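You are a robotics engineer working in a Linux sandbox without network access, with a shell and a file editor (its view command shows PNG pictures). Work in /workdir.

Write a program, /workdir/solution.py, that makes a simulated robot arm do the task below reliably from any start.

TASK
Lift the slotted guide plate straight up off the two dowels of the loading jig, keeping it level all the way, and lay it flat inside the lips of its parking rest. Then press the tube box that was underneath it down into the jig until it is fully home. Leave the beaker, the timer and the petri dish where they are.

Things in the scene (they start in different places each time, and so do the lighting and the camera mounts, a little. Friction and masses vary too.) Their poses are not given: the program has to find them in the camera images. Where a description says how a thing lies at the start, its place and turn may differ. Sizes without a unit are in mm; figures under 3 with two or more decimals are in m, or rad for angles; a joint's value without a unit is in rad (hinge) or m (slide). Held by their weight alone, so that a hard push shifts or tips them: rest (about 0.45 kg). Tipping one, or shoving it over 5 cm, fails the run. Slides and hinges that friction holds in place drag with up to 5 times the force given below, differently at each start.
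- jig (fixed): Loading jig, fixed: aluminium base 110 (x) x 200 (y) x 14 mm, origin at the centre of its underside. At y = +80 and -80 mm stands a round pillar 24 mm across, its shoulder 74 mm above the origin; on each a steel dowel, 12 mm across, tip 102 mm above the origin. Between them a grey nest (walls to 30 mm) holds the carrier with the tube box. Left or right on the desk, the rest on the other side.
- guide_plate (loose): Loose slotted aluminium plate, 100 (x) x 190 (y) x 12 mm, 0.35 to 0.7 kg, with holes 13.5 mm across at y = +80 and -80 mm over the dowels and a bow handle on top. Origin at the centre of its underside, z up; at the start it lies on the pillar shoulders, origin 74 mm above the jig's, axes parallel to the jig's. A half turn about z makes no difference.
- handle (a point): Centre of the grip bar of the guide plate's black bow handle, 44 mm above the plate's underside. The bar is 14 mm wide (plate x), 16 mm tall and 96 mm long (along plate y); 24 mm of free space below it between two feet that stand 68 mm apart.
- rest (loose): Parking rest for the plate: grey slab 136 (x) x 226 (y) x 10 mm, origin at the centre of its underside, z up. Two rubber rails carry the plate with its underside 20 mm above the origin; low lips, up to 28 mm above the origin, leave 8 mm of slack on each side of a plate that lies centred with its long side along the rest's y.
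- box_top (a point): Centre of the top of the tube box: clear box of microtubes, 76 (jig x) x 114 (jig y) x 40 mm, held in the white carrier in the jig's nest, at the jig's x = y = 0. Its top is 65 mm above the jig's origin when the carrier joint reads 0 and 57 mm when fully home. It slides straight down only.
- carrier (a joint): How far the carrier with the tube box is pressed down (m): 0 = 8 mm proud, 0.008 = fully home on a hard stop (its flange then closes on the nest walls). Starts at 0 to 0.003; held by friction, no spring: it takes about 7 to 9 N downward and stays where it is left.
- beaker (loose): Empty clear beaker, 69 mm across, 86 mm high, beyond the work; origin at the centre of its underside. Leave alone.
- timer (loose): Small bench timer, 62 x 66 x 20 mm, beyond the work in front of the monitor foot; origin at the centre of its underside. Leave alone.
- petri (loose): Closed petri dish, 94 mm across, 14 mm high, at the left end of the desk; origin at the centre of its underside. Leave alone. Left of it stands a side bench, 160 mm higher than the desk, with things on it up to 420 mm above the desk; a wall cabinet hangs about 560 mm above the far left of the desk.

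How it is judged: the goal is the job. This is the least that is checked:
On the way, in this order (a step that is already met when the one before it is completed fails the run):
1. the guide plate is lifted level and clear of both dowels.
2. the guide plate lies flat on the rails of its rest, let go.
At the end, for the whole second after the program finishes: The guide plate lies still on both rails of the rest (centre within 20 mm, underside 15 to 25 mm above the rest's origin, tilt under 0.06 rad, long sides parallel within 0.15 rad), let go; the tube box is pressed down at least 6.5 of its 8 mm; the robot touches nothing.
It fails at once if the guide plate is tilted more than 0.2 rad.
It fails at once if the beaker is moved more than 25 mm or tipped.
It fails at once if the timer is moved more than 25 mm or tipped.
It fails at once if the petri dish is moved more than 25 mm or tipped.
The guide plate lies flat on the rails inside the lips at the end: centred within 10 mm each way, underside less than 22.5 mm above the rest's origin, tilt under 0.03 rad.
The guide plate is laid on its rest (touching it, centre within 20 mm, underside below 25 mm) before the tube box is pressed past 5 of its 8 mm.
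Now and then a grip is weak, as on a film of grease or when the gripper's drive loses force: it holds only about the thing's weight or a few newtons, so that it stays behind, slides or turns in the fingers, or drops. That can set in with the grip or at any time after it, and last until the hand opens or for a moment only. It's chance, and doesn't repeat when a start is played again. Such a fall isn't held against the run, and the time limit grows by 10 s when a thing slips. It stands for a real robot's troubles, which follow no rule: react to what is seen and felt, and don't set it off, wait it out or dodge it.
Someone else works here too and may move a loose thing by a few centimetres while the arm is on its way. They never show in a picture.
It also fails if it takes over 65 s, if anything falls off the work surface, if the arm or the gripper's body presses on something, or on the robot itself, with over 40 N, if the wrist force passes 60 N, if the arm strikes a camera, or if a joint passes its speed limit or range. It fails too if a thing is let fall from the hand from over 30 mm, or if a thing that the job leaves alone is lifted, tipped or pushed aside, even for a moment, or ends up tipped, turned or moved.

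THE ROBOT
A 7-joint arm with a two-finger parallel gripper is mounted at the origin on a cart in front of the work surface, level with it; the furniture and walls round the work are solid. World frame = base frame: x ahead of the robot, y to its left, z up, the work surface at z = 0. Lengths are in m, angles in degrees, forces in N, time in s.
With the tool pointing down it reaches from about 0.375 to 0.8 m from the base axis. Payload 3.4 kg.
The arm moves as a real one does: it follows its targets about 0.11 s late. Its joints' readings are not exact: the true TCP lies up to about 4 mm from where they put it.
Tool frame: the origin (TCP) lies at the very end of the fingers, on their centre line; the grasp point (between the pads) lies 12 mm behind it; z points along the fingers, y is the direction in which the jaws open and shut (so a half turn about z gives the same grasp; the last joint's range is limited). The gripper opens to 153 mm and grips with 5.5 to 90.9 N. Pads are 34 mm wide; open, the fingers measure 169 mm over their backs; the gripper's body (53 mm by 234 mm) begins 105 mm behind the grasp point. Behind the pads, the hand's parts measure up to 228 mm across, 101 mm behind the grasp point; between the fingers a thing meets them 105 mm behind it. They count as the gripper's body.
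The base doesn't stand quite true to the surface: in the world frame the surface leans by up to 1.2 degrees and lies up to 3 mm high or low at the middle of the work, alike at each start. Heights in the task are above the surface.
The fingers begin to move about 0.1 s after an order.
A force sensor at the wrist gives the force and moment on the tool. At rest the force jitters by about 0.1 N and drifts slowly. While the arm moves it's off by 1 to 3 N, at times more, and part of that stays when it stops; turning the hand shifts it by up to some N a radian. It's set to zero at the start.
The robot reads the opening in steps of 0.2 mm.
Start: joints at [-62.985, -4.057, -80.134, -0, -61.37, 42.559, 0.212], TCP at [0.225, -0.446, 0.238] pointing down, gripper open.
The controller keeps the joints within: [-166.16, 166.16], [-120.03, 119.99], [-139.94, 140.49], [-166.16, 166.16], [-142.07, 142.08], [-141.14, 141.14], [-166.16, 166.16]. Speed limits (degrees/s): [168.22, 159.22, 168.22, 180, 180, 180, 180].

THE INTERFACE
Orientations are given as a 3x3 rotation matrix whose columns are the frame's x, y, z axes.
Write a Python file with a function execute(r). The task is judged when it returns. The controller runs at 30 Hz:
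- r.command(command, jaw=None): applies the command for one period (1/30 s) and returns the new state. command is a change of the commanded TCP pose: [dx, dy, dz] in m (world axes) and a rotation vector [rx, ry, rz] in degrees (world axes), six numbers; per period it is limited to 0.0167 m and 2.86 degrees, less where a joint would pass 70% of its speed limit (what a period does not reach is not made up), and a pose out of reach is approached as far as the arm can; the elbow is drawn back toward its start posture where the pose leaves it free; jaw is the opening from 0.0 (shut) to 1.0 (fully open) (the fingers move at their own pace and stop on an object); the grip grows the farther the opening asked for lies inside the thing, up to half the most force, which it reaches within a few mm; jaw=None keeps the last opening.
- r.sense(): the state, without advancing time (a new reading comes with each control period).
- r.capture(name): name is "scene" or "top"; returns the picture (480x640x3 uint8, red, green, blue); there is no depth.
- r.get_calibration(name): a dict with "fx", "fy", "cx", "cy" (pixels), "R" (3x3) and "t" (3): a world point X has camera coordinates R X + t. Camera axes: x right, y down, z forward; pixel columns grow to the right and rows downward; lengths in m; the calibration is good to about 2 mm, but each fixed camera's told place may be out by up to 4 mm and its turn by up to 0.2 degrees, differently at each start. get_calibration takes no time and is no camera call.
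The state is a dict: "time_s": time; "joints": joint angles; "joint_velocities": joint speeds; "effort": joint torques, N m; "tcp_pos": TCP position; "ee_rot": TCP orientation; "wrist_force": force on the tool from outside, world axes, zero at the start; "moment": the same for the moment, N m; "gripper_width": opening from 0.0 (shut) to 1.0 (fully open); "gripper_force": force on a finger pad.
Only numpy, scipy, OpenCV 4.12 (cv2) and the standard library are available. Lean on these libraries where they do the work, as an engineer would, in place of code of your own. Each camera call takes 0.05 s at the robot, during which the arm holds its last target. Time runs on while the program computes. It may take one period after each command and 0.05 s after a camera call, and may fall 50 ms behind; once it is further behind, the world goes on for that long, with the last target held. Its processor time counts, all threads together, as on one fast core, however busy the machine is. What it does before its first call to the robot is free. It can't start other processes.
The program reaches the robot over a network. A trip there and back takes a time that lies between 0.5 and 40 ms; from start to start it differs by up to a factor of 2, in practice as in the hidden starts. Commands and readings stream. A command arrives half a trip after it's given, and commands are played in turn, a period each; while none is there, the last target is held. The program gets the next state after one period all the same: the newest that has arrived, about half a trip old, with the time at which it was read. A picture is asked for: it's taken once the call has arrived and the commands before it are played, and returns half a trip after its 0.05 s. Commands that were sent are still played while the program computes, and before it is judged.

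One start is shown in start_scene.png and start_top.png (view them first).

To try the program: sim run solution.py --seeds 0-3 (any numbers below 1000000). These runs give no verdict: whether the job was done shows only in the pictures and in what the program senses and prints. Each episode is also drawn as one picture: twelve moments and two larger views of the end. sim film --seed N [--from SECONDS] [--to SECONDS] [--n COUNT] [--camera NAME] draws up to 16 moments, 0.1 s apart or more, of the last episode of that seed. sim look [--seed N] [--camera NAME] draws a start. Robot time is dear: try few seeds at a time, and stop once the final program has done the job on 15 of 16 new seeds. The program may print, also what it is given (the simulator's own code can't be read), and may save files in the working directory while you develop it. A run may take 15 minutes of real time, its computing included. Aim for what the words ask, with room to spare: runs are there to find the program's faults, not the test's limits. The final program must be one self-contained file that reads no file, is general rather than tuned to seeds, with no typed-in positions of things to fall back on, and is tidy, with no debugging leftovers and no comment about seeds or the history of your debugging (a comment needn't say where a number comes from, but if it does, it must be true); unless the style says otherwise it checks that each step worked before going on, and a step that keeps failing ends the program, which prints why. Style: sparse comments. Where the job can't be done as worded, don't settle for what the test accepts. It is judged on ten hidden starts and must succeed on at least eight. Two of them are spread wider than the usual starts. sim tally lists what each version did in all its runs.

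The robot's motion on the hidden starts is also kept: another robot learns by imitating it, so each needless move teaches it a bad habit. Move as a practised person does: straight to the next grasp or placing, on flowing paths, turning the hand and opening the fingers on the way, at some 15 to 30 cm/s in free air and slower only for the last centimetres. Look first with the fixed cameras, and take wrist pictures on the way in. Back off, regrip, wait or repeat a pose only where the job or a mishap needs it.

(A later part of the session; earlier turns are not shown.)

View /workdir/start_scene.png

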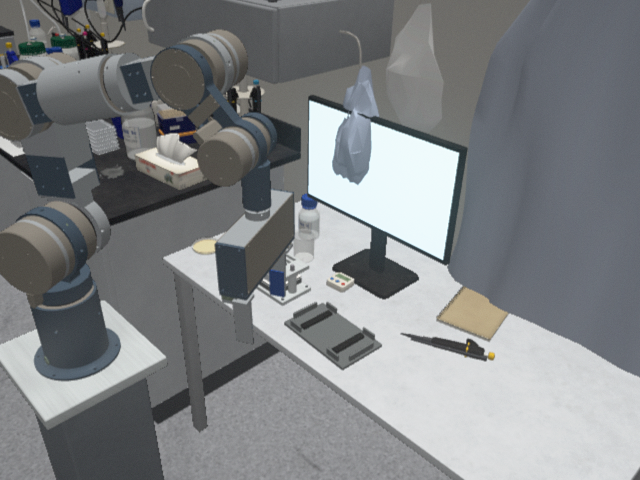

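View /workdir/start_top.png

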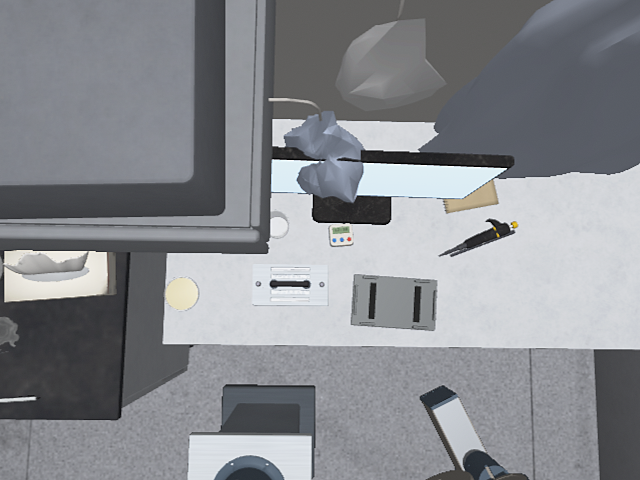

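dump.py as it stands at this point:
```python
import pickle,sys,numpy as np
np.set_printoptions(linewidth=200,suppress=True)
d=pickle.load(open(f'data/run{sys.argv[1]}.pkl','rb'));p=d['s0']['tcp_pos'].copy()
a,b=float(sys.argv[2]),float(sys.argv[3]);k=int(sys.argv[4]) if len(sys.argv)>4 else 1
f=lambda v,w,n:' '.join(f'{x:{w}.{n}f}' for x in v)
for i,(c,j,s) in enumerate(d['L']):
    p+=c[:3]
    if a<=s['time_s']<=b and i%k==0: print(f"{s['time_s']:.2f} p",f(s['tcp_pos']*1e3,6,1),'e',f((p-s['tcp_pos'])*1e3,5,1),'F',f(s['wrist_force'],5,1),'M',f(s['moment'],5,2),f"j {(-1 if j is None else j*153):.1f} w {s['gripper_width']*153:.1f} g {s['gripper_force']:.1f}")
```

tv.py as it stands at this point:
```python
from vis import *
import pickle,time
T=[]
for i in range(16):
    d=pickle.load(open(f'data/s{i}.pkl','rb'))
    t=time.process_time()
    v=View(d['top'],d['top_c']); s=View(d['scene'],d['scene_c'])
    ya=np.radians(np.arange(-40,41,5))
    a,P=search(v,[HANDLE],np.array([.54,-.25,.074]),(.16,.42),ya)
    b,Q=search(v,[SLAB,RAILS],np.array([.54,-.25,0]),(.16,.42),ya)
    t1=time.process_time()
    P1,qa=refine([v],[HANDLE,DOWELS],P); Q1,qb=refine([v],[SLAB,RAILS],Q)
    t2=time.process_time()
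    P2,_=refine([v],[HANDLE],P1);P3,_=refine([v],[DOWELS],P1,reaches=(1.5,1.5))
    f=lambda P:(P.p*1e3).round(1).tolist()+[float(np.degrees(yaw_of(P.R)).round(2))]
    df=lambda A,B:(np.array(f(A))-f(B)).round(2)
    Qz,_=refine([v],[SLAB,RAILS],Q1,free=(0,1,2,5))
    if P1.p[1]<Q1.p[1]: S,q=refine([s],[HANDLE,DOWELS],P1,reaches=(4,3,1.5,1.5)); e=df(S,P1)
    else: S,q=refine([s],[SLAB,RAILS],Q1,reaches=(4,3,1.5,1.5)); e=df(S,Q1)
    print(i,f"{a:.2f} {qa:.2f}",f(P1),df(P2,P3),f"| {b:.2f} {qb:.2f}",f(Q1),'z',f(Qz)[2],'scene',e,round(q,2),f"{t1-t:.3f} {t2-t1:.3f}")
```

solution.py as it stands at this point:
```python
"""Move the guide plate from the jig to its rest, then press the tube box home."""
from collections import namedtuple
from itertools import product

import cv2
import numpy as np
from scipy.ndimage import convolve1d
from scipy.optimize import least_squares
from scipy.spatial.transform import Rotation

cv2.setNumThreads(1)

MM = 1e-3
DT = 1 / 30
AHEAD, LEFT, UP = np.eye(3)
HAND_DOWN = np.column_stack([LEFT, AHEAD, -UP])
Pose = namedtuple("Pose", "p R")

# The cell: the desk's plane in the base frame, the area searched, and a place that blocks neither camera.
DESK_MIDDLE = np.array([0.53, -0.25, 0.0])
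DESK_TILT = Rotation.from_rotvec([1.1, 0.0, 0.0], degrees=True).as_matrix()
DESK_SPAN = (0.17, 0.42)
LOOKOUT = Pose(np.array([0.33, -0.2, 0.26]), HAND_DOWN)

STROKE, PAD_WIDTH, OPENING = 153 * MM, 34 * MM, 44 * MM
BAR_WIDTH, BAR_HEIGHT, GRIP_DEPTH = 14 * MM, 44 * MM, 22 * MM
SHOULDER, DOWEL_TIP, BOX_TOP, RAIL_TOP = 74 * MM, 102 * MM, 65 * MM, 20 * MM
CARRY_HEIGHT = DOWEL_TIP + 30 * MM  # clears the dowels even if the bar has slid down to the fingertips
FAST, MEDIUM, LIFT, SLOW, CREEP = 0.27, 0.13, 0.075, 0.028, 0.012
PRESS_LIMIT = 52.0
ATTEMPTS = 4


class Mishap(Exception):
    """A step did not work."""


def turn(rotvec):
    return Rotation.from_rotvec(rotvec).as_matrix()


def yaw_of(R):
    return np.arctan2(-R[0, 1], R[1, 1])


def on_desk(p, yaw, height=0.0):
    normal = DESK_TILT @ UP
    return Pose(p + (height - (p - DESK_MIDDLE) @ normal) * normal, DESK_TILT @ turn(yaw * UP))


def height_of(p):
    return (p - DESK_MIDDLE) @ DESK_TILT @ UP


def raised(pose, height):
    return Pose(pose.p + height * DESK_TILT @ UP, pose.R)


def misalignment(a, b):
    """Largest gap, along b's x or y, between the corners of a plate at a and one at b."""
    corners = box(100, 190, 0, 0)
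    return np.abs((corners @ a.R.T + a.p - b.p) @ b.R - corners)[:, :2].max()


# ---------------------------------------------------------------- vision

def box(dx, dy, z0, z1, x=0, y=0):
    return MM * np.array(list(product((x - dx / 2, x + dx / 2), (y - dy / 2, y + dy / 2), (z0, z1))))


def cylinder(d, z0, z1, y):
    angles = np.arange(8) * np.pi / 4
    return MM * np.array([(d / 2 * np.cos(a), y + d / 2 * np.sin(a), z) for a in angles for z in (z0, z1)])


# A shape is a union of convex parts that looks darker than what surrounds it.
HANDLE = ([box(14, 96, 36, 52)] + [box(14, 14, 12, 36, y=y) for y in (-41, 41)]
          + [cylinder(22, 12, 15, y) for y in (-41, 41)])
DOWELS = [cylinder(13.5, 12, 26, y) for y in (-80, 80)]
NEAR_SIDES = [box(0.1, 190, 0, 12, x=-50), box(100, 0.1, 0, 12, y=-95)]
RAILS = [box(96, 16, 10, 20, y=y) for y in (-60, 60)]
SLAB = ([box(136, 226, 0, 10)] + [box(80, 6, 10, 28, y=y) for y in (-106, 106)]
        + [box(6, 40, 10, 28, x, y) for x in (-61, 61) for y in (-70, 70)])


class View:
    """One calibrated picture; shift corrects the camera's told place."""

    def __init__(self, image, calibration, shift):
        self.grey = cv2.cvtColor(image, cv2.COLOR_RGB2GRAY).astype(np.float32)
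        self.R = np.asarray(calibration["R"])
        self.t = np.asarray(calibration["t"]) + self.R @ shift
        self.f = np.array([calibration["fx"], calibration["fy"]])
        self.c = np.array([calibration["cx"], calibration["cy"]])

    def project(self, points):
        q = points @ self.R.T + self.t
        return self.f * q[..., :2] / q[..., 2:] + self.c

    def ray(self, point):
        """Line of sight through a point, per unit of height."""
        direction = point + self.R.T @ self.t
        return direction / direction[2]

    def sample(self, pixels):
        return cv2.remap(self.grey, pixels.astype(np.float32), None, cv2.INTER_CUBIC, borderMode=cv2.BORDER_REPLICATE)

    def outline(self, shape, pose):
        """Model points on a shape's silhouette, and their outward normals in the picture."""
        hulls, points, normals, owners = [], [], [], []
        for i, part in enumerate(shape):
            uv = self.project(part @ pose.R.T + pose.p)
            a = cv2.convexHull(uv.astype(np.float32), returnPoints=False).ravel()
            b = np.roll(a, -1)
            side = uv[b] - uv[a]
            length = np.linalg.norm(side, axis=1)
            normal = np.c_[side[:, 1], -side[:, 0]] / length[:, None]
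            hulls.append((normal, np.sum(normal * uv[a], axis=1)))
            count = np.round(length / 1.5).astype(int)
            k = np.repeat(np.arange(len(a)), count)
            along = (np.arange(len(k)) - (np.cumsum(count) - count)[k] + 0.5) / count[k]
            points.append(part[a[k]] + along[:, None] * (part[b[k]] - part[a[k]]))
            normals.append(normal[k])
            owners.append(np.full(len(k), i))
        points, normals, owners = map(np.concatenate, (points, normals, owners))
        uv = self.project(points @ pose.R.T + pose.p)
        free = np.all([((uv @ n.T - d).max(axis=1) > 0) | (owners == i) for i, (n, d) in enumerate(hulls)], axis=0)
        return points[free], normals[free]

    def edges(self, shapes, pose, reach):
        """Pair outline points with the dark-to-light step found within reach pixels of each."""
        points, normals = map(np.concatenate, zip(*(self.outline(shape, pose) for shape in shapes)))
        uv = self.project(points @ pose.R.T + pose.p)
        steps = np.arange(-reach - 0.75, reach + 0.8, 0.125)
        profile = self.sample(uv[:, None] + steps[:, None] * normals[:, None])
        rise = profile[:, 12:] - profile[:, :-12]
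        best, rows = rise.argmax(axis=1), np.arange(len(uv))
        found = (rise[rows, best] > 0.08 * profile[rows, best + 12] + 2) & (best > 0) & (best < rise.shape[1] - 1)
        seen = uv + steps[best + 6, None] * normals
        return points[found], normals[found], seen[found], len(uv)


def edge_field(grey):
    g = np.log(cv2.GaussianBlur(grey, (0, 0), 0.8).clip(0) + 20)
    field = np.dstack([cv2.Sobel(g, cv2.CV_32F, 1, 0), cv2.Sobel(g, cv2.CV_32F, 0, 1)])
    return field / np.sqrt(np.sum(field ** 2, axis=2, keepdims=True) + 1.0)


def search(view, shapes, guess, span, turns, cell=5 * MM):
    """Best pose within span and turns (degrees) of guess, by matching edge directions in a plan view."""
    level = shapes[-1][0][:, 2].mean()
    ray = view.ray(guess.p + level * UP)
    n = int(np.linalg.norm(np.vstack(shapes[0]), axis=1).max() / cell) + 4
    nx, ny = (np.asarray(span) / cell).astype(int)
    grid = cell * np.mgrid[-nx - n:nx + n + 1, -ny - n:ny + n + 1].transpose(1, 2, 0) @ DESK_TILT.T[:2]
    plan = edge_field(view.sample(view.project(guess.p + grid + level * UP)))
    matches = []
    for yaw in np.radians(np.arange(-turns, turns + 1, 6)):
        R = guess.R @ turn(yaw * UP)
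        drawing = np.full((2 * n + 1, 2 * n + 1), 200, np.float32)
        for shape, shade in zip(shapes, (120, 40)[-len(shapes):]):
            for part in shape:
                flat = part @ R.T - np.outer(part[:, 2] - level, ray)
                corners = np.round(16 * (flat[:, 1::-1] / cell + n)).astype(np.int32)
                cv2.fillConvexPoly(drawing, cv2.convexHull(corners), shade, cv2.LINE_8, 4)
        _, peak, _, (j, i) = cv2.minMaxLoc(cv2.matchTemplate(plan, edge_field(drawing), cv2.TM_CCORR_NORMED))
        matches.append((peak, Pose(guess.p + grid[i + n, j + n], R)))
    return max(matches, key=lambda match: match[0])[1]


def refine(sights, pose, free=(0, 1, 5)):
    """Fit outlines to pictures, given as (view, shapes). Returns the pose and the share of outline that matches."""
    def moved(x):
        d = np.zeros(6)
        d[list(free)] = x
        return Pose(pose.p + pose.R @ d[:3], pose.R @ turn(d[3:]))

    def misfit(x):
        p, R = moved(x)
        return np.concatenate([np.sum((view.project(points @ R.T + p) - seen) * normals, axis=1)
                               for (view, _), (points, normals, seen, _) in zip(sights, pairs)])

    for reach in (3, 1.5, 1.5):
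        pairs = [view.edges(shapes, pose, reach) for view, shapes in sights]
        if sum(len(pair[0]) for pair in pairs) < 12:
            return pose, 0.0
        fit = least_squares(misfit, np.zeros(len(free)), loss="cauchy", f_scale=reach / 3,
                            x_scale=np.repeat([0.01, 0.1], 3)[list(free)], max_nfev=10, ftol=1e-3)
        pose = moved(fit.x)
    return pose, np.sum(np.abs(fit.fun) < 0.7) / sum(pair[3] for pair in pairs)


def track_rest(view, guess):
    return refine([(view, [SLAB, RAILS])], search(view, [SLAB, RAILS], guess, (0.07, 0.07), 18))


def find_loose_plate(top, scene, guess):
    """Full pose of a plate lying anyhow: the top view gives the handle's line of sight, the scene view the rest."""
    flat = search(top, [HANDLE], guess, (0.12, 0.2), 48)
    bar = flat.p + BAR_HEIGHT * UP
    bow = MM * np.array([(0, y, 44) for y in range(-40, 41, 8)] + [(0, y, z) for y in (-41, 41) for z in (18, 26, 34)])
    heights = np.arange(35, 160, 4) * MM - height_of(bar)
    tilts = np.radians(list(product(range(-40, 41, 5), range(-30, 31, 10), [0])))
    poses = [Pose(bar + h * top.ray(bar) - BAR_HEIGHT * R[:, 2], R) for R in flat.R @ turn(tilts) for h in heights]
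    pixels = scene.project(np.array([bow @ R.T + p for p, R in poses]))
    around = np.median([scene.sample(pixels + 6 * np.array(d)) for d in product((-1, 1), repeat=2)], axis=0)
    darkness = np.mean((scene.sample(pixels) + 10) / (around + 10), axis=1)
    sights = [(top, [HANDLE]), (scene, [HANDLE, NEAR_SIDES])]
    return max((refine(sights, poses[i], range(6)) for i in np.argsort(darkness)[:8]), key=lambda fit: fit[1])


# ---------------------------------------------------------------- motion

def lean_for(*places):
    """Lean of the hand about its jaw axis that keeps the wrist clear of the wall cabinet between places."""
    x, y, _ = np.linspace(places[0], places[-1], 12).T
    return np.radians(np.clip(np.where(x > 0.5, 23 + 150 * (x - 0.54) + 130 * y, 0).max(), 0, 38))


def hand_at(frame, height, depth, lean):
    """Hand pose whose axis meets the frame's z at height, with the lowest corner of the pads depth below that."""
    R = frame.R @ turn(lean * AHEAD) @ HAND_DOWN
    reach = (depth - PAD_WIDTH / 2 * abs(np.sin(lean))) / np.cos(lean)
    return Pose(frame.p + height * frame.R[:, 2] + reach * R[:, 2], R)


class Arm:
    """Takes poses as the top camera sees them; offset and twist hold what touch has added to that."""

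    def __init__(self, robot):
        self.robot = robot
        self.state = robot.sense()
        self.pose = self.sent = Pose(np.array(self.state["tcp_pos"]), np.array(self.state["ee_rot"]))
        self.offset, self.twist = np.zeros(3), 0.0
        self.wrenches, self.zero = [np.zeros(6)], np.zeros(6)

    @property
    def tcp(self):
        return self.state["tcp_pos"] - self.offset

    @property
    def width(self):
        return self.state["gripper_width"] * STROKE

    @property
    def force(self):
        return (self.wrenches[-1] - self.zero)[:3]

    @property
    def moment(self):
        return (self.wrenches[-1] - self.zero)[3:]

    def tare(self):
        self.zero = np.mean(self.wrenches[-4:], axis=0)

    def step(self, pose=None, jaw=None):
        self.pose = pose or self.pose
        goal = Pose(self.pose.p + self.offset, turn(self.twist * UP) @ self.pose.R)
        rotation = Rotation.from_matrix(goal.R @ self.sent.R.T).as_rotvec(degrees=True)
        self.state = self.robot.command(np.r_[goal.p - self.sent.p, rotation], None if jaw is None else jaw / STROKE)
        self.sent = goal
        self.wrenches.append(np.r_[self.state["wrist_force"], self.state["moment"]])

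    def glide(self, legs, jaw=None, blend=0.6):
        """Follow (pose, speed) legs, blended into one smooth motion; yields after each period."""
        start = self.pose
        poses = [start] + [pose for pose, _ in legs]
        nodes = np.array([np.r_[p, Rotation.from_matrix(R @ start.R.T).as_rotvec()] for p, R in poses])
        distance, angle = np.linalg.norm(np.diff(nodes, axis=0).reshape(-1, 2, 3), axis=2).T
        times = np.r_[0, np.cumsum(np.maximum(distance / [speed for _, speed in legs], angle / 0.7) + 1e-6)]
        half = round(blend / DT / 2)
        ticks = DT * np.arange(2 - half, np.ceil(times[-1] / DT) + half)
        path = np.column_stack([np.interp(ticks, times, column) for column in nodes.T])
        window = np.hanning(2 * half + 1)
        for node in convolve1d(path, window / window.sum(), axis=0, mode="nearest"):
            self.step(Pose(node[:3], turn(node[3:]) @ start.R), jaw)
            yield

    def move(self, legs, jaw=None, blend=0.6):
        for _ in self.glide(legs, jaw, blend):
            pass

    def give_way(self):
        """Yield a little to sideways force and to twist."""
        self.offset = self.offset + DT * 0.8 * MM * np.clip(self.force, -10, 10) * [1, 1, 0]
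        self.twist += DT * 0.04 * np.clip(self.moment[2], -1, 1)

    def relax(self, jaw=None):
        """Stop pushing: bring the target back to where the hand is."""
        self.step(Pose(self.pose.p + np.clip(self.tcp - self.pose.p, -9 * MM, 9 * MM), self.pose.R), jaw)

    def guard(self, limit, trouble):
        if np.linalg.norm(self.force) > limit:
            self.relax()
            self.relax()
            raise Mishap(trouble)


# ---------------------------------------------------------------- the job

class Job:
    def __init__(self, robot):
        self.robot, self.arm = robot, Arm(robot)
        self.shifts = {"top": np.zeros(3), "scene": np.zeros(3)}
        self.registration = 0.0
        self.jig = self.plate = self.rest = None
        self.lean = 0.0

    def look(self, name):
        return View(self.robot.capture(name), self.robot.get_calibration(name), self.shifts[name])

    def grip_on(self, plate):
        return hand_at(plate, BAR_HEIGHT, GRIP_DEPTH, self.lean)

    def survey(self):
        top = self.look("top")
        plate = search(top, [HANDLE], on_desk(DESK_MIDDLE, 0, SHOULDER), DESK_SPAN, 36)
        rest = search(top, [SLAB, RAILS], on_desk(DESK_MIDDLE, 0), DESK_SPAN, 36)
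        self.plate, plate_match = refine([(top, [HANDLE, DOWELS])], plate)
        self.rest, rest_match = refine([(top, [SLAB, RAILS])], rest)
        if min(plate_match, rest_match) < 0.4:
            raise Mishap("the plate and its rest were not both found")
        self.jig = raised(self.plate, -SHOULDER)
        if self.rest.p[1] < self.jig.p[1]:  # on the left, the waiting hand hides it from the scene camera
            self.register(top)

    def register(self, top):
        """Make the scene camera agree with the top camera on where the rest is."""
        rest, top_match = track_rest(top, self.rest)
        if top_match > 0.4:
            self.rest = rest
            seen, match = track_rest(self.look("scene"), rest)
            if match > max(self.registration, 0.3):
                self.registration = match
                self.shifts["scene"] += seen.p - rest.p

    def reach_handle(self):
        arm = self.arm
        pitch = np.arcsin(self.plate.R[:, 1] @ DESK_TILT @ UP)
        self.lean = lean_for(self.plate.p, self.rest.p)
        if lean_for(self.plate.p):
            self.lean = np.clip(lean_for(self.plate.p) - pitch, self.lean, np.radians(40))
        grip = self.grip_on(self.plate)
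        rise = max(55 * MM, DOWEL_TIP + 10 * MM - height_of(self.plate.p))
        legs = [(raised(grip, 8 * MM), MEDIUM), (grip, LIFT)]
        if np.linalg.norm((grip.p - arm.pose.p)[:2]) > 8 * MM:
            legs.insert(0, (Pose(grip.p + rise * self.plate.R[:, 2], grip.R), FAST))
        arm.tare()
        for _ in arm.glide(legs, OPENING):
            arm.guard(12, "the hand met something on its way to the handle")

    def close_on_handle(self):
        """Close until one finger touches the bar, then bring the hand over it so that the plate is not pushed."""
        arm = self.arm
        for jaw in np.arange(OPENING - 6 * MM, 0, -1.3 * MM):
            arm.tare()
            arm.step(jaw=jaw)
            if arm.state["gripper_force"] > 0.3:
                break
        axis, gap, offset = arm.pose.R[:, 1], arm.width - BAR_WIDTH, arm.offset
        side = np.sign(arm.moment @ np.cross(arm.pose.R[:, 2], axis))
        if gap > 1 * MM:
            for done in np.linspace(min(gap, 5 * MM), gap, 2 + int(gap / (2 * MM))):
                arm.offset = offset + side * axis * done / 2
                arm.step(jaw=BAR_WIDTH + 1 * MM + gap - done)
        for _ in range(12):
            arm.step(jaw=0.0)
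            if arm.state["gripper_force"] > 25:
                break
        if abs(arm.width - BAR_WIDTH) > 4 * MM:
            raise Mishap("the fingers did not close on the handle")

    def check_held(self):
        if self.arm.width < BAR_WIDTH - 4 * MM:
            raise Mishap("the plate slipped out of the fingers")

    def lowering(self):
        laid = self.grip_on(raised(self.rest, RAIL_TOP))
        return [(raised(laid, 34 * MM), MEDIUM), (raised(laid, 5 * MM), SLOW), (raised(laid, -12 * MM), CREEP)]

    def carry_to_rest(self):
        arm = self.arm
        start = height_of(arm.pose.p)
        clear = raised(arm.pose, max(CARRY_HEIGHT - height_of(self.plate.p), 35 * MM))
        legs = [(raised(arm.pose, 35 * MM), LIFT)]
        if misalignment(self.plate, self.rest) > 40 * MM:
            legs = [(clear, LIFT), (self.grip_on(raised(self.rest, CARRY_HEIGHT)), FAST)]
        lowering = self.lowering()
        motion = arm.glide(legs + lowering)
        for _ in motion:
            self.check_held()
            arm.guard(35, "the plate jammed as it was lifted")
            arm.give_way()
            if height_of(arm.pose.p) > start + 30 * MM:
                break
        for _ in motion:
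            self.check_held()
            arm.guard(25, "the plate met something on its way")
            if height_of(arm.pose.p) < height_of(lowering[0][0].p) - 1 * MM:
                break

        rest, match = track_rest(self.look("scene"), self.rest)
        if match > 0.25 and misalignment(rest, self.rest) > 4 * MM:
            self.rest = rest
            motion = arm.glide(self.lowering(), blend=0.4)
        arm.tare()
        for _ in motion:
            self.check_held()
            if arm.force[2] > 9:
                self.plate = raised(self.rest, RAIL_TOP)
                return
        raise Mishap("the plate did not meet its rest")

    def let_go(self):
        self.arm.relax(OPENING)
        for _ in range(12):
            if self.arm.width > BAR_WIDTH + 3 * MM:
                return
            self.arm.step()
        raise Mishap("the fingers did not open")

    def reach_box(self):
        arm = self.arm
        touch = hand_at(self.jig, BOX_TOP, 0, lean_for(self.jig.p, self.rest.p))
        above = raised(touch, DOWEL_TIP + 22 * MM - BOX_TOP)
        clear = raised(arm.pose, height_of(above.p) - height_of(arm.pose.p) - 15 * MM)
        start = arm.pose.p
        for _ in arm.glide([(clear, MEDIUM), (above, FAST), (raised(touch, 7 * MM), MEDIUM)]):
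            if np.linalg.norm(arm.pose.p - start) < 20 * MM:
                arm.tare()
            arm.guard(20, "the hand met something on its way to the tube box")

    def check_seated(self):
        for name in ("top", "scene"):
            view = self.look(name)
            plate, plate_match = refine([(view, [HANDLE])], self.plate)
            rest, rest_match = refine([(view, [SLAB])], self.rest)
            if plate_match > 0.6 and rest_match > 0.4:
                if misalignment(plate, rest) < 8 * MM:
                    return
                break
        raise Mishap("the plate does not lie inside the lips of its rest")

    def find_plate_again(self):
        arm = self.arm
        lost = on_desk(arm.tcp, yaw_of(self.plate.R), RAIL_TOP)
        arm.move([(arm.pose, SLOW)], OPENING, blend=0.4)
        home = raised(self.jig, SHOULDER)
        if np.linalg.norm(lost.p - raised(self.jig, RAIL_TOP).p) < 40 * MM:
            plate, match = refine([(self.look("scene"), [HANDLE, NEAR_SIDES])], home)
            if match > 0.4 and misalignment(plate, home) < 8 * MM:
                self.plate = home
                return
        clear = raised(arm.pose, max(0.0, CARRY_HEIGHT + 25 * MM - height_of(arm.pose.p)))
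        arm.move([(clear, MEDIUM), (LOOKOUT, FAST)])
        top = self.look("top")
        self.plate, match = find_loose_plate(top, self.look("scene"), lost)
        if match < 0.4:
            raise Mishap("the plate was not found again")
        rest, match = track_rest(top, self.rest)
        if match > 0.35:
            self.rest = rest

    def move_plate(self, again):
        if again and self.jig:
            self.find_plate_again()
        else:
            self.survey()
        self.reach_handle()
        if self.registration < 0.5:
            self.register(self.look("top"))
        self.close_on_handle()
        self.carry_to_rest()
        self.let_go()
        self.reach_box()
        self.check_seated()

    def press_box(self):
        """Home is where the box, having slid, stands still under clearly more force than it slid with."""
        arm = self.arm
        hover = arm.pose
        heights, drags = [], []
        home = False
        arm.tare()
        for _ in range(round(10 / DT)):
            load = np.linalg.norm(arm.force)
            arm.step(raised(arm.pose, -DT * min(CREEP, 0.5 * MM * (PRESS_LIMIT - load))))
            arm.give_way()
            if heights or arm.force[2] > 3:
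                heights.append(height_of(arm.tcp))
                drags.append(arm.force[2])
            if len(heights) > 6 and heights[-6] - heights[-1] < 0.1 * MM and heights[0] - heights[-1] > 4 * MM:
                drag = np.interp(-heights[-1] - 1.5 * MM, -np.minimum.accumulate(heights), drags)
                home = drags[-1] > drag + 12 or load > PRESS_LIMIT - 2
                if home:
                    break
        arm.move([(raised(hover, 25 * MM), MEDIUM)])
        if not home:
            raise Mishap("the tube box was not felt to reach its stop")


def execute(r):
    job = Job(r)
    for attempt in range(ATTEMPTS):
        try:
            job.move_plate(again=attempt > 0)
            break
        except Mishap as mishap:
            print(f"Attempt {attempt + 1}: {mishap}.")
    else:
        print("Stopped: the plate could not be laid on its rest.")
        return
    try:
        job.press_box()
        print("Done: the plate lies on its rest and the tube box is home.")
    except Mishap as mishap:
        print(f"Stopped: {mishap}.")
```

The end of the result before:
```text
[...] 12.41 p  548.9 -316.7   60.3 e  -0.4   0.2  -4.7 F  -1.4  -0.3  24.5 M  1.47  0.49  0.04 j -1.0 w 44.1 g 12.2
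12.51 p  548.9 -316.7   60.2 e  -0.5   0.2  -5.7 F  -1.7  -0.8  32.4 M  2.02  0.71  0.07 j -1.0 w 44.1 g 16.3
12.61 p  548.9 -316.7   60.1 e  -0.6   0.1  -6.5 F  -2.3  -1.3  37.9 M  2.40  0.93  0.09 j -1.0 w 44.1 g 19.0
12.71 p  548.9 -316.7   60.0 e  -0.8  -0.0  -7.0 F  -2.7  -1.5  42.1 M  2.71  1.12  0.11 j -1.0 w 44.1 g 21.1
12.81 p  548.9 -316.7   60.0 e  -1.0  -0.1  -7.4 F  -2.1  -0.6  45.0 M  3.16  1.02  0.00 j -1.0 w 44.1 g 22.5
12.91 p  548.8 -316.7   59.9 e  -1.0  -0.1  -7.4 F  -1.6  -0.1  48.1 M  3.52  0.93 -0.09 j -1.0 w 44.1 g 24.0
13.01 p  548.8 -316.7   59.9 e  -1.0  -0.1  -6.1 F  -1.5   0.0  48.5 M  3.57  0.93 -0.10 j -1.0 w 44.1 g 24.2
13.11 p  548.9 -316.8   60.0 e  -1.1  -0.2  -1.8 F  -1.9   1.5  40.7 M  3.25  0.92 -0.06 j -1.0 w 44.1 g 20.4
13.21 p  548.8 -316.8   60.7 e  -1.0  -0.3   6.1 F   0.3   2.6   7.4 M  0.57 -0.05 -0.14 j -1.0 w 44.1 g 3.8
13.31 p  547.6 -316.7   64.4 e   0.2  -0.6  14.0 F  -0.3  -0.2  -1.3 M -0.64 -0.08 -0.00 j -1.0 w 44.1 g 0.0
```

```bash
cd /workdir; python3 dump.py 3 6.2 10.0 4; python3 dump.py 3 10.0 11.0 2; python3 dump.py 3 14.3 15.7 5; python3 - <<'E'
import pickle,numpy as np,cv2
for s in(0,3,14):
    d=pickle.load(open(f'data/run{s}.pkl','rb'))
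    print(s,[(round(l[2]['time_s'],2),round(l[2]['gripper_force'])) for l in d['L'] if l[2]['gripper_width']*153<14.2 and abs(l[2]['gripper_force']-45.4)>1.5])
o=[]
for s in(0,3,14):
    I=pickle.load(open(f'data/run{s}.pkl','rb'))['I']
    o.append(np.vstack([cv2.resize(I[-2][2][200:380,190:400],None,fx=3,fy=3,interpolation=2),cv2.resize(I[-1][2][220:340,240:450],None,fx=3,fy=3,interpolation=2)]))
cv2.imwrite('pics/z.png',np.hstack(o)[...,::-1])
E
```

View /workdir/pics/z.png

```text
6.21 p  531.2 -434.5   93.3 e  -0.1   0.2  -0.2 F   0.1  -0.2  -0.1 M -0.08  0.00  0.00 j 9.4 w 14.8 g 0.0
6.34 p  531.1 -434.5   93.3 e  -0.1   0.1  -0.1 F  -0.2  -0.6  -0.5 M -0.19  0.05  0.02 j -1.0 w 13.7 g 45.4
6.47 p  531.1 -434.4   93.3 e  -0.1   0.0   1.2 F   0.4  -0.3  -4.2 M -0.17 -0.11 -0.01 j -1.0 w 13.7 g 45.4
6.61 p  530.9 -434.2   94.4 e   0.2  -0.3   5.2 F   1.0  -0.3  -6.2 M -0.29 -0.22 -0.08 j -1.0 w 13.7 g 45.5
6.74 p  530.9 -434.3  100.4 e   0.2  -0.4   7.8 F   0.9  -0.3  -6.4 M -0.30 -0.21 -0.08 j -1.0 w 13.7 g 45.5
6.88 p  531.2 -434.5  110.6 e  -0.1  -0.3   7.6 F  -0.2  -0.0  -6.0 M -0.15  0.01 -0.00 j -1.0 w 13.7 g 45.5
7.01 p  531.8 -435.0  121.2 e  -0.6  -0.0   6.9 F   0.4  -0.2  -5.7 M -0.17 -0.02  0.00 j -1.0 w 13.7 g 45.5
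7.14 p  531.6 -435.0  130.9 e  -0.4   0.2   7.1 F   0.4  -0.0  -6.3 M -0.16 -0.01 -0.01 j -1.0 w 13.7 g 45.5
7.28 p  531.2 -434.6  140.3 e  -0.5   6.6   6.0 F  -0.1  -0.9  -5.8 M -0.27 -0.01 -0.00 j -1.0 w 13.7 g 45.5
7.41 p  530.3 -426.8  148.4 e  -0.9  19.7   2.4 F  -0.1  -2.0  -5.5 M -0.42  0.02  0.01 j -1.0 w 13.7 g 45.5
7.54 p  528.9 -402.8  152.3 e  -1.5  28.5   0.0 F   0.7  -1.4  -4.2 M -0.21 -0.02 -0.01 j -1.0 w 13.8 g 42.5
7.67 p  526.0 -367.6  153.0 e  -0.8  29.1  -0.0 F  -0.3  -1.0  -5.2 M -0.17 -0.00 -0.01 j -1.0 w 13.8 g 45.4
7.81 p  523.4 -330.6  153.6 e  -0.4  28.0   0.1 F  -0.4  -1.4  -5.4 M -0.14 -0.00 -0.00 j -1.0 w 13.8 g 45.5
7.94 p  521.3 -294.7  154.5 e  -0.6  28.0  -0.1 F  -0.3   0.2  -5.3 M -0.16 -0.00 -0.01 j -1.0 w 13.8 g 45.4
8.07 p  519.1 -258.9  155.2 e  -0.6  28.2  -0.2 F   0.5  -0.4  -5.4 M -0.15  0.01 -0.00 j -1.0 w 13.8 g 45.5
8.21 p  516.8 -223.0  155.9 e  -0.6  28.2  -0.1 F  -0.9  -0.5  -6.2 M -0.15  0.01  0.00 j -1.0 w 13.8 g 45.5
8.34 p  514.6 -187.3  156.5 e  -0.4  26.3  -1.1 F  -0.1  -0.5  -5.1 M -0.12  0.02 -0.00 j -1.0 w 13.8 g 45.5
8.47 p  513.0 -154.9  155.7 e  -0.2  17.4  -6.0 F   0.0   1.0  -4.5 M  0.05  0.04 -0.00 j -1.0 w 13.8 g 45.5
8.61 p  512.4 -133.7  149.4 e  -0.3   5.3 -12.6 F   0.3   1.6  -4.5 M  0.12  0.01 -0.01 j -1.0 w 13.8 g 45.5
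8.74 p  511.9 -127.3  134.9 e   0.2   0.1 -14.9 F  -0.2   0.9  -5.4 M -0.02  0.04  0.00 j -1.0 w 13.8 g 45.5
8.88 p  511.7 -127.3  116.3 e   0.4   0.4 -13.5 F  -0.3  -0.5  -5.8 M -0.16  0.03 -0.01 j -1.0 w 13.8 g 45.5
9.01 p  511.2 -127.2   98.6 e   0.9   0.6 -10.7 F   0.5  -0.4  -6.3 M -0.16  0.02 -0.00 j -1.0 w 13.8 g 45.5
9.14 p  510.9 -127.2   84.6 e   1.2   0.8  -6.5 F   0.2  -0.4  -6.4 M -0.17  0.02  0.00 j -1.0 w 13.8 g 45.4
9.34 p  511.1 -126.5   75.9 e   0.6   0.9   0.7 F  -0.6  -0.1  -6.0 M -0.15  0.08  0.01 j -1.0 w 13.8 g 45.5
9.47 p  512.3 -125.3   77.2 e  -4.8   7.1   0.4 F   0.8  -1.4  -5.6 M -0.29 -0.11 -0.01 j -1.0 w 13.8 g 45.4
9.61 p  507.5 -116.9   78.8 e  -5.9   8.9  -0.7 F   0.2  -0.7  -5.2 M -0.19 -0.01 -0.00 j -1.0 w 13.8 g 45.5
9.74 p  500.6 -106.6   78.3 e  -0.6   1.4  -2.9 F  -0.6   0.7  -5.0 M  0.03  0.15  0.01 j -1.0 w 13.8 g 45.5
9.88 p  499.4 -104.4   75.4 e   0.6  -0.6  -3.7 F  -0.5  -0.5  -5.7 M -0.19  0.10  0.00 j -1.0 w 13.8 g 45.5
10.01 p  500.5 -105.0   71.7 e  -0.6   0.0  -3.7 F   0.3  -0.3  -5.6 M -0.16 -0.02 -0.01 j -1.0 w 13.8 g 45.4
10.07 p  500.4 -105.2   69.5 e  -0.5   0.3  -3.4 F   0.3   0.1  -5.8 M -0.17  0.02  0.00 j -1.0 w 13.8 g 45.4
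10.14 p  500.1 -105.1   67.4 e  -0.1   0.3  -3.1 F  -0.3  -0.1  -5.7 M -0.16  0.03 -0.01 j -1.0 w 13.8 g 45.5
10.21 p  499.8 -105.1   65.3 e   0.1   0.2  -2.9 F  -0.0  -0.2  -5.7 M -0.15  0.03  0.00 j -1.0 w 13.8 g 45.5
10.28 p  499.8 -105.0   63.4 e   0.2   0.2  -2.9 F   0.1  -0.4  -5.7 M -0.15  0.03 -0.00 j -1.0 w 13.8 g 45.5
10.34 p  499.8 -105.0   61.6 e   0.1   0.2  -3.0 F  -0.2  -0.3  -5.8 M -0.15  0.03  0.00 j -1.0 w 13.8 g 45.5
10.41 p  499.9 -105.0   59.8 e   0.1   0.3  -3.1 F  -0.1  -0.1  -5.9 M -0.15  0.03  0.00 j -1.0 w 13.8 g 45.5
10.47 p  500.0 -105.0   58.0 e  -0.0   0.3  -3.1 F  -0.3  -0.2  -5.8 M -0.15  0.02  0.00 j -1.0 w 13.8 g 45.5
10.54 p  500.0 -105.0   56.2 e  -0.0   0.4  -3.1 F   0.0   0.0  -5.3 M -0.14  0.01 -0.00 j -1.0 w 13.8 g 45.5
10.61 p  499.9 -105.0   54.3 e   0.0   0.4  -2.8 F   0.0  -0.3  -5.8 M -0.15  0.03 -0.00 j -1.0 w 13.8 g 45.5
10.68 p  499.8 -105.0   52.5 e   0.1   0.4  -2.3 F  -0.1  -0.2  -6.0 M -0.15  0.02 -0.00 j -1.0 w 13.8 g 45.5
10.74 p  499.8 -105.1   51.2 e   0.1   0.5  -2.0 F  -2.3  -5.0   9.1 M -0.24  0.40  0.06 j -1.0 w 13.8 g 45.4
10.81 p  500.0 -105.1   50.8 e  -0.1   0.0   0.4 F  -2.8  -4.4   7.9 M -0.13  0.51  0.06 j -1.0 w 13.8 g 45.4
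10.88 p  500.1 -105.1   50.9 e  -0.2   0.0   0.3 F  -0.2  -0.2  -0.3 M -0.07  0.04  0.00 j -1.0 w 15.4 g 0.0
10.94 p  500.1 -105.1   50.9 e  -0.3   0.0   0.3 F   0.1  -0.4  -0.0 M -0.08  0.01 -0.01 j -1.0 w 25.9 g 0.0
14.31 p  531.3 -434.5   61.5 e  -0.2  -0.0  -1.5 F   0.1  -0.0  -0.3 M -0.02 -0.00 -0.00 j -1.0 w 44.1 g 0.0
14.47 p  531.2 -434.6   59.6 e  -0.1   0.1  -1.5 F   0.0  -0.2  -0.2 M -0.03  0.00 -0.00 j -1.0 w 44.1 g 0.0
14.64 p  531.1 -434.6   57.5 e  -0.0   0.1  -1.4 F  -0.3  -0.3  -0.4 M -0.03  0.01  0.00 j -1.0 w 44.1 g 0.0
14.81 p  531.2 -434.7   56.7 e  -0.2   0.3  -2.7 F  -2.5   2.1  10.2 M  0.68  0.33  0.09 j -1.0 w 43.9 g 5.1
14.97 p  531.1 -434.6   55.2 e  -0.6   0.6  -3.1 F  -1.7   2.1  10.5 M  0.66  0.09  0.07 j -1.0 w 43.9 g 5.3
15.14 p  531.1 -434.6   53.2 e  -0.7   0.9  -3.1 F  -0.4   2.0  10.6 M  0.65 -0.18  0.06 j -1.0 w 44.1 g 5.3
15.31 p  531.1 -434.6   51.5 e  -0.7   1.2  -3.4 F  -1.6   3.7  23.7 M  1.23 -0.04  0.07 j -1.0 w 44.1 g 11.7
15.47 p  531.1 -434.6   51.4 e  -1.1   1.9  -5.2 F  -4.1   5.8  36.8 M  1.88  0.61  0.08 j -1.0 w 43.9 g 18.4
15.64 p  531.1 -434.6   51.4 e  -1.2   2.0  -3.9 F  -3.7   5.5  35.4 M  1.79  0.76  0.06 j -1.0 w 44.1 g 17.7
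0 [(4.13, 39), (7.0, 43), (7.03, 41)]
3 [(3.25, 41), (3.62, 37), (3.65, 35), (3.68, 34), (3.72, 34), (3.75, 34), (3.78, 34), (3.82, 34), (3.85, 34), (3.88, 34), (3.92, 34), (3.95, 34), (3.98, 34), (4.02, 34), (4.05, 34), (4.08, 34), (4.12, 34), (4.15, 1), (4.18, 0), (4.22, 0), (4.25, 0), (4.28, 0), (4.32, 0), (4.35, 0), (6.24, 42), (7.54, 43), (7.58, 38)]
14 [(3.39, 43)]
```

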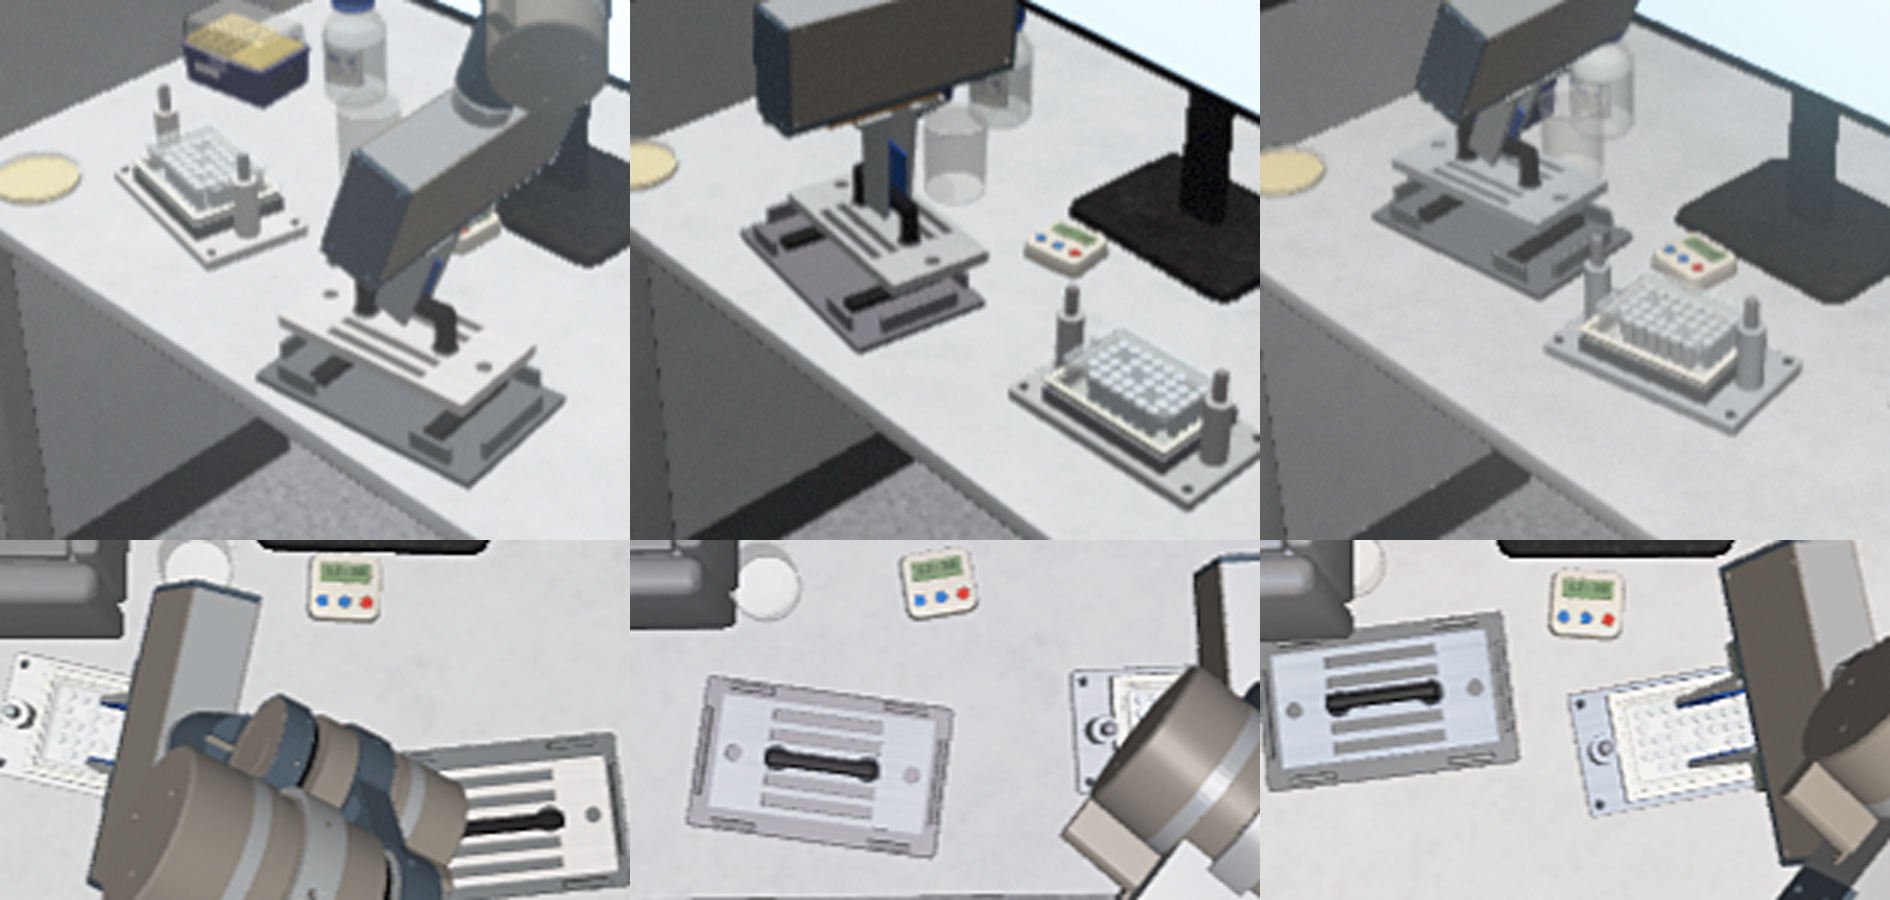

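```bash
cd /workdir; cat > ed.py <<'E'
s=open('solution.py').read()
def rep(a,b):
    global s
    assert s.count(a)==1,a
    s=s.replace(a,b)
def between(a,b,new):
    global s
    i=s.index(a); j=s.index(b,i) if b else len(s)
    s=s[:i]+new+s[j:]
E
cat > e1.py <<'E'
exec(open('ed.py').read())
rep("np.array([0.53, -0.25, 0.0])","np.array([0.53, -0.25, -0.002])")
rep("DESK_SPAN = (0.17, 0.42)","DESK_SPAN = (0.15, 0.4)")
rep("44 * MM, 22 * MM","44 * MM, 26 * MM")
rep("DOWEL_TIP + 30 * MM ","DOWEL_TIP + 33 * MM ")
rep("PRESS_LIMIT = 52.0","FIRM_GRIP, PRESS_LIMIT = 39.0, 52.0")
rep('''def search(view, shapes, guess, span, turns, cell=5 * MM):
    """Best pose within''','''def search(view, shapes, guess, span, turns, count, cell=5 * MM):
    """Likeliest poses within''')
between("    matches = []\n","def refine",'''    rotations = guess.R @ turn(np.radians(np.arange(-turns, turns + 1, 6))[:, None] * UP)
    scores = []
    for R in rotations:
        drawing = np.full((3 * (2 * n + 1),) * 2, 200, np.float32)
        for shape, shade in zip(shapes, (120, 40)[-len(shapes):]):
            for part in shape:
                flat = part @ R.T - np.outer(part[:, 2] - level, ray)
                corners = np.round(3 * (flat[:, 1::-1] / cell + n) + 1).astype(np.int32)
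                cv2.fillConvexPoly(drawing, cv2.convexHull(corners), shade)
        template = edge_field(cv2.resize(drawing, (2 * n + 1,) * 2, interpolation=cv2.INTER_AREA))
        scores.append(cv2.matchTemplate(plan, template, cv2.TM_CCORR_NORMED))
    scores = np.array(scores)
    for _ in range(count):
        k, i, j = np.unravel_index(scores.argmax(), scores.shape)
        scores[:, max(i - 3, 0):i + 4, max(j - 3, 0):j + 4] = -1
        yield Pose(guess.p + grid[i + n, j + n], rotations[k])


''')
between("def track_rest","def find_loose",'''def locate(view, shapes, guess, span=(0.07, 0.07), turns=18, count=1):
    fits = [refine([(view, shapes)], pose) for pose in search(view, shapes, guess, span, turns, count)]
    return max(fits, key=lambda fit: fit[1])


''')
rep("flat = search(top, [HANDLE], guess, (0.12, 0.2), 48)","flat, _ = locate(top, [HANDLE], guess, (0.12, 0.2), 48, count=4)")
rep("the scene view the rest.","the scene view its height.")
rep("for x in (-61, 61) for y in (-70, 70)])\n","for x in (-61, 61) for y in (-70, 70)])\nREST = [SLAB, RAILS]\n")
rep("        self.offset, self.twist = np.zeros(3), 0.0\n","        self.jaw = OPENING\n        self.offset, self.twist = np.zeros(3), 0.0\n")
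rep('''    @property
    def force''','''    @property
    def squeeze(self):
        return self.state["gripper_force"]

    @property
    def force''')
rep("def step(self, pose=None, jaw=None)","def step(self, pose=None)")
rep("None if jaw is None else jaw / STROKE","self.jaw / STROKE")
rep("def glide(self, legs, jaw=None, blend=0.6)","def glide(self, legs, blend=0.6)")
rep("@ start.R), jaw)","@ start.R))")
rep('''def move(self, legs, jaw=None, blend=0.6):
        for _ in self.glide(legs, jaw, blend)''','''def move(self, legs, blend=0.6):
        for _ in self.glide(legs, blend)''')
rep("def relax(self, jaw=None)","def relax(self)")
rep("self.pose.R), jaw)","self.pose.R))")
between("    def survey(self)",None,'''    def survey(self):
        top = self.look("top")
        plate, plate_match = locate(top, [DOWELS, HANDLE], on_desk(DESK_MIDDLE, 0, SHOULDER), DESK_SPAN, 36, count=4)
        rest, rest_match = locate(top, REST, on_desk(DESK_MIDDLE, 0), DESK_SPAN, 36, count=2)
        if plate_match < 0.55 or rest_match < 0.4:
            raise Mishap("the plate and its rest were not both found")
        self.plate, self.rest, self.jig = plate, rest, raised(plate, -SHOULDER)
        if rest.p[1] < plate.p[1]:  # on the left, the waiting hand hides the rest from the scene camera
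            self.register(top)

    def register(self, top):
        """Make the scene camera agree with the top camera on where the rest is."""
        rest, top_match = locate(top, REST, self.rest)
        if top_match > 0.4:
            self.rest = rest
            seen, match = locate(self.look("scene"), REST, rest, (0.03, 0.03), 0)
            if match > 0.3:
                self.shifts["scene"] += seen.p - rest.p

    def reach_handle(self):
        arm = self.arm
        pitch = np.arcsin(self.plate.R[:, 1] @ DESK_TILT @ UP)
        self.lean = lean_for(self.plate.p, self.rest.p)
        if lean_for(self.plate.p):
            self.lean = np.clip(lean_for(self.plate.p) - pitch, self.lean, np.radians(45))
        grip = self.grip_on(self.plate)
        legs = [(raised(grip, 10 * MM), MEDIUM), (grip, 2 * SLOW)]
        if np.linalg.norm((grip.p - arm.pose.p)[:2]) > 8 * MM:
            rise = max(60 * MM, DOWEL_TIP + 10 * MM - height_of(self.plate.p))
            legs.insert(0, (Pose(grip.p + rise * self.plate.R[:, 2], grip.R), FAST))
        elif height_of(arm.pose.p) < height_of(legs[0][0].p):
            del legs[0]
        arm.tare()
        for _ in arm.glide(legs):
            if arm.force[2] > 6 and np.linalg.norm(arm.tcp - grip.p) < 15 * MM:  # fingertips on the plate
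                arm.relax()
                arm.move([(raised(arm.pose, 4 * MM), SLOW)], blend=0.3)
                return
            arm.guard(12, "the hand met something on its way to the handle")

    def close_on_handle(self):
        """Close until one finger touches the bar, then bring the hand over it so that the plate is not pushed."""
        arm = self.arm
        for arm.jaw in np.arange(OPENING - 6 * MM, 0, -1.3 * MM):
            arm.tare()
            arm.step()
            if arm.squeeze > 0.3:
                break
        axis, gap, offset = arm.pose.R[:, 1], arm.width - BAR_WIDTH, arm.offset
        side = np.sign(arm.moment @ np.cross(arm.pose.R[:, 2], axis))
        if gap > 1 * MM:
            for done in np.arange(5 * MM, gap + 5 * MM, 1.5 * MM).clip(max=gap):
                arm.offset = offset + side * axis * done / 2
                arm.jaw = min(arm.jaw, BAR_WIDTH + 1 * MM + gap - done)
                arm.step()
        arm.jaw = 0.0
        for _ in range(12):
            arm.step()
            if arm.squeeze > FIRM_GRIP and self.holding():
                return
        raise Mishap("the fingers got no firm grip on the handle")

    def holding(self):
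        return abs(self.arm.width - BAR_WIDTH) < 4 * MM

    def check_held(self):
        if not self.holding():
            self.plate = on_desk(self.arm.tcp, yaw_of(self.plate.R))
            raise Mishap("the plate slipped out of the fingers")

    def lowering(self):
        """The way down onto the rails, slow from where a plate that has slid in the fingers could touch."""
        laid = self.grip_on(raised(self.rest, RAIL_TOP))
        return [(raised(laid, 36 * MM), MEDIUM), (raised(laid, 2 * MM), SLOW), (raised(laid, -14 * MM), CREEP)]

    def carry_to_rest(self):
        arm = self.arm
        lowering = self.lowering()
        legs = [(raised(arm.pose, 36 * MM), LIFT)]
        if misalignment(self.plate, self.rest) > 40 * MM:
            legs = [(raised(arm.pose, max(CARRY_HEIGHT - height_of(self.plate.p), 45 * MM)), LIFT),
                    (self.grip_on(raised(self.rest, CARRY_HEIGHT)), FAST)]
        motion = arm.glide(legs + lowering)

        free, weak = height_of(arm.pose.p) + DOWEL_TIP - SHOULDER, 0
        for _ in motion:
            self.check_held()
            weak = weak + 1 if arm.squeeze < FIRM_GRIP else 0
            if weak > 3:
                raise Mishap("the handle slid in the fingers")
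            arm.guard(35, "the plate jammed as it was lifted")
            arm.give_way()
            if height_of(arm.pose.p) > free:
                break
        for _ in motion:
            self.check_held()
            arm.guard(25, "the plate met something on its way")
            if np.linalg.norm(arm.pose.p - raised(lowering[0][0], -6 * MM).p) < 6 * MM:
                break

        rest, match = locate(self.look("scene"), REST, self.rest)
        if match > 0.3 and misalignment(rest, self.rest) > 4 * MM:
            self.rest = rest
            motion = arm.glide(self.lowering(), blend=0.4)
        self.plate = raised(self.rest, RAIL_TOP)
        arm.tare()
        for _ in motion:
            self.check_held()
            if arm.force[2] > 9:
                return
        raise Mishap("the plate was not felt to meet its rest")

    def let_go(self):
        arm = self.arm
        arm.jaw = OPENING
        arm.relax()
        for _ in range(15):
            if arm.width > BAR_WIDTH + 4 * MM:
                return
            arm.step()
        raise Mishap("the fingers did not open")

    def reach_box(self):
        arm = self.arm
        touch = hand_at(self.jig, BOX_TOP, 0, lean_for(self.jig.p))
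        clear = raised(arm.pose, max(0.0, DOWEL_TIP + 8 * MM - height_of(arm.pose.p)))
        above = raised(touch, DOWEL_TIP + 22 * MM - BOX_TOP)
        start = arm.pose.p
        for _ in arm.glide([(clear, MEDIUM), (above, FAST), (raised(touch, 6 * MM), MEDIUM)]):
            travelled = np.linalg.norm(arm.pose.p - start)
            if travelled < 20 * MM:
                arm.tare()
            elif travelled > 80 * MM:
                arm.jaw = 4 * MM
            arm.guard(20, "the hand met something on its way to the tube box")

    def check_seated(self):
        for name in ("top", "scene"):
            view = self.look(name)
            plate, plate_match = locate(view, [HANDLE], self.plate, (0.03, 0.03), 6)
            rest, rest_match = refine([(view, [SLAB])], self.rest)
            if plate_match > 0.6 and rest_match > 0.4:
                if misalignment(plate, rest) < SLACK:
                    return
                break
        raise Mishap("the plate was not seen to lie inside the lips of its rest")

    def find_plate_again(self):
        arm = self.arm
        if self.holding():
            for _ in arm.glide([(raised(arm.pose, 15 * MM - height_of(arm.pose.p)), SLOW)], blend=0.2):
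                if arm.force[2] > 1 or not self.holding():
                    break
        self.let_go()
        home = raised(self.jig, SHOULDER)
        if np.linalg.norm((self.grip_on(home).p - arm.pose.p)[:2]) < 8 * MM:
            plate, match = refine([(self.look("scene"), [HANDLE, NEAR_SIDES])], home, (0, 1, 3, 5))
            if match > 0.4 and misalignment(plate, home) < SLACK and plate.R[:, 2] @ home.R[:, 2] > np.cos(0.05):
                self.plate = home
                return
        clear = raised(arm.pose, max(0.0, CARRY_HEIGHT + 25 * MM - height_of(arm.pose.p)))
        back = Pose(np.minimum(clear.p, [0.46, np.inf, np.inf]), clear.R)
        arm.move([(clear, MEDIUM), (back, FAST), (LOOKOUT, FAST)])
        top = self.look("top")
        plate, match = find_loose_plate(top, self.look("scene"), on_desk(self.plate.p, yaw_of(self.plate.R), 35 * MM))
        if match < 0.45:
            raise Mishap("the plate was not found again")
        self.plate = plate
        rest, match = locate(top, REST, self.rest, count=3)
        if match > 0.3:
            self.rest = rest

    def move_plate(self):
        if self.jig:
            self.find_plate_again()
        else:
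            self.survey()
        if misalignment(self.plate, self.rest) > SLACK - 1 * MM:
            self.reach_handle()
            if not self.shifts["scene"].any():
                self.register(self.look("top"))
            self.close_on_handle()
            self.carry_to_rest()
            self.let_go()
        self.reach_box()
        self.check_seated()

    def press_box(self):
        """Home is where the box, having slid, stands still under clearly more force than it slid with."""
        arm = self.arm
        hover = arm.pose
        depths, drags = [], []
        home = False
        arm.tare()
        for _ in range(round(10 / DT)):
            load = np.linalg.norm(arm.force)
            arm.step(raised(arm.pose, -DT * min(CREEP, 0.5 * MM * (PRESS_LIMIT - load))))
            arm.give_way()
            if depths or arm.force[2] > 3:
                depths.append(-height_of(arm.tcp))
                drags.append(arm.force[2])
            if len(depths) > 4 and depths[-1] - depths[-4] < 0.15 * MM and depths[-1] - depths[0] > 4 * MM:
                drag = np.interp(depths[-1] - 1.5 * MM, np.maximum.accumulate(depths), drags)
                home = drags[-1] > drag + 12 or load > PRESS_LIMIT - 2
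                if home:
                    break
        arm.move([(raised(hover, 25 * MM), MEDIUM)])
        if not home:
            raise Mishap("the tube box was not felt to reach its stop")


def execute(r):
    job = Job(r)
    for attempt in range(1, ATTEMPTS + 1):
        try:
            job.move_plate()
            break
        except Mishap as mishap:
            print(f"Attempt {attempt}: {mishap}.")
    else:
        print("Stopped: the plate could not be laid on its rest.")
        return
    try:
        job.press_box()
        print("Done: the plate lies on its rest and the tube box is home.")
    except Mishap as mishap:
        print(f"Stopped: {mishap}.")
''')
rep("        self.registration = 0.0\n","")
rep("RAIL_TOP = 74 * MM, 102 * MM, 65 * MM, 20 * MM","RAIL_TOP, SLACK = 74 * MM, 102 * MM, 65 * MM, 20 * MM, 8 * MM")
rep("0.028, 0.012","0.03, 0.013")
rep("ATTEMPTS = 4","ATTEMPTS = 5")
open('solution.py','w').write(s)
E
python3 e1.py; cat > tv.py <<'E'
from solution import *
import pickle,time
for i in range(16):
    d=pickle.load(open(f'data/s{i}.pkl','rb'))
    t=time.process_time()
    v=View(d['top'],d['top_c'],np.zeros(3))
    print(i,[[float(round(refine([(v,sh)],p)[1],2)) for p in search(v,sh,on_desk(DESK_MIDDLE,0,h),DESK_SPAN,36,k)] for sh,h,k in(([DOWELS,HANDLE],SHOULDER,4),(REST,0,2))],round(time.process_time()-t,2))
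E
python3 tv.py
```

```text
0 [[0.99, 0.17, 0.29, 0.32], [0.99, 0.54]] 0.22
1 [[0.98, 0.4, 0.43, 0.25], [1.0, 0.54]] 0.2
2 [[0.99, 0.4, 0.49, 0.25], [0.98, 0.53]] 0.19
3 [[0.95, 0.17, 0.2, 0.5], [0.99, 0.52]] 0.21
4 [[0.99, 0.2, 0.43, 0.23], [0.95, 0.48]] 0.2
5 [[0.96, 0.4, 0.27, 0.46], [0.94, 0.49]] 0.19
6 [[0.96, 0.36, 0.42, 0.29], [0.95, 0.48]] 0.2
7 [[0.23, 0.97, 0.41, 0.34], [0.93, 0.47]] 0.19
8 [[0.99, 0.4, 0.25, 0.18], [0.92, 0.44]] 0.2
9 [[0.95, 0.15, 0.51, 0.44], [0.88, 0.5]] 0.2
10 [[0.97, 0.46, 0.24, 0.41], [0.95, 0.49]] 0.2
11 [[1.0, 0.41, 0.44, 0.3], [1.0, 0.53]] 0.19
12 [[0.97, 0.37, 0.31, 0.29], [1.0, 0.55]] 0.19
13 [[0.98, 0.34, 0.24, 0.44], [0.92, 0.53]] 0.19
14 [[1.0, 0.48, 0.35, 0.24], [0.95, 0.53]] 0.19
15 [[1.0, 0.37, 0.33, 0.21], [0.84, 0.44]] 0.21
```

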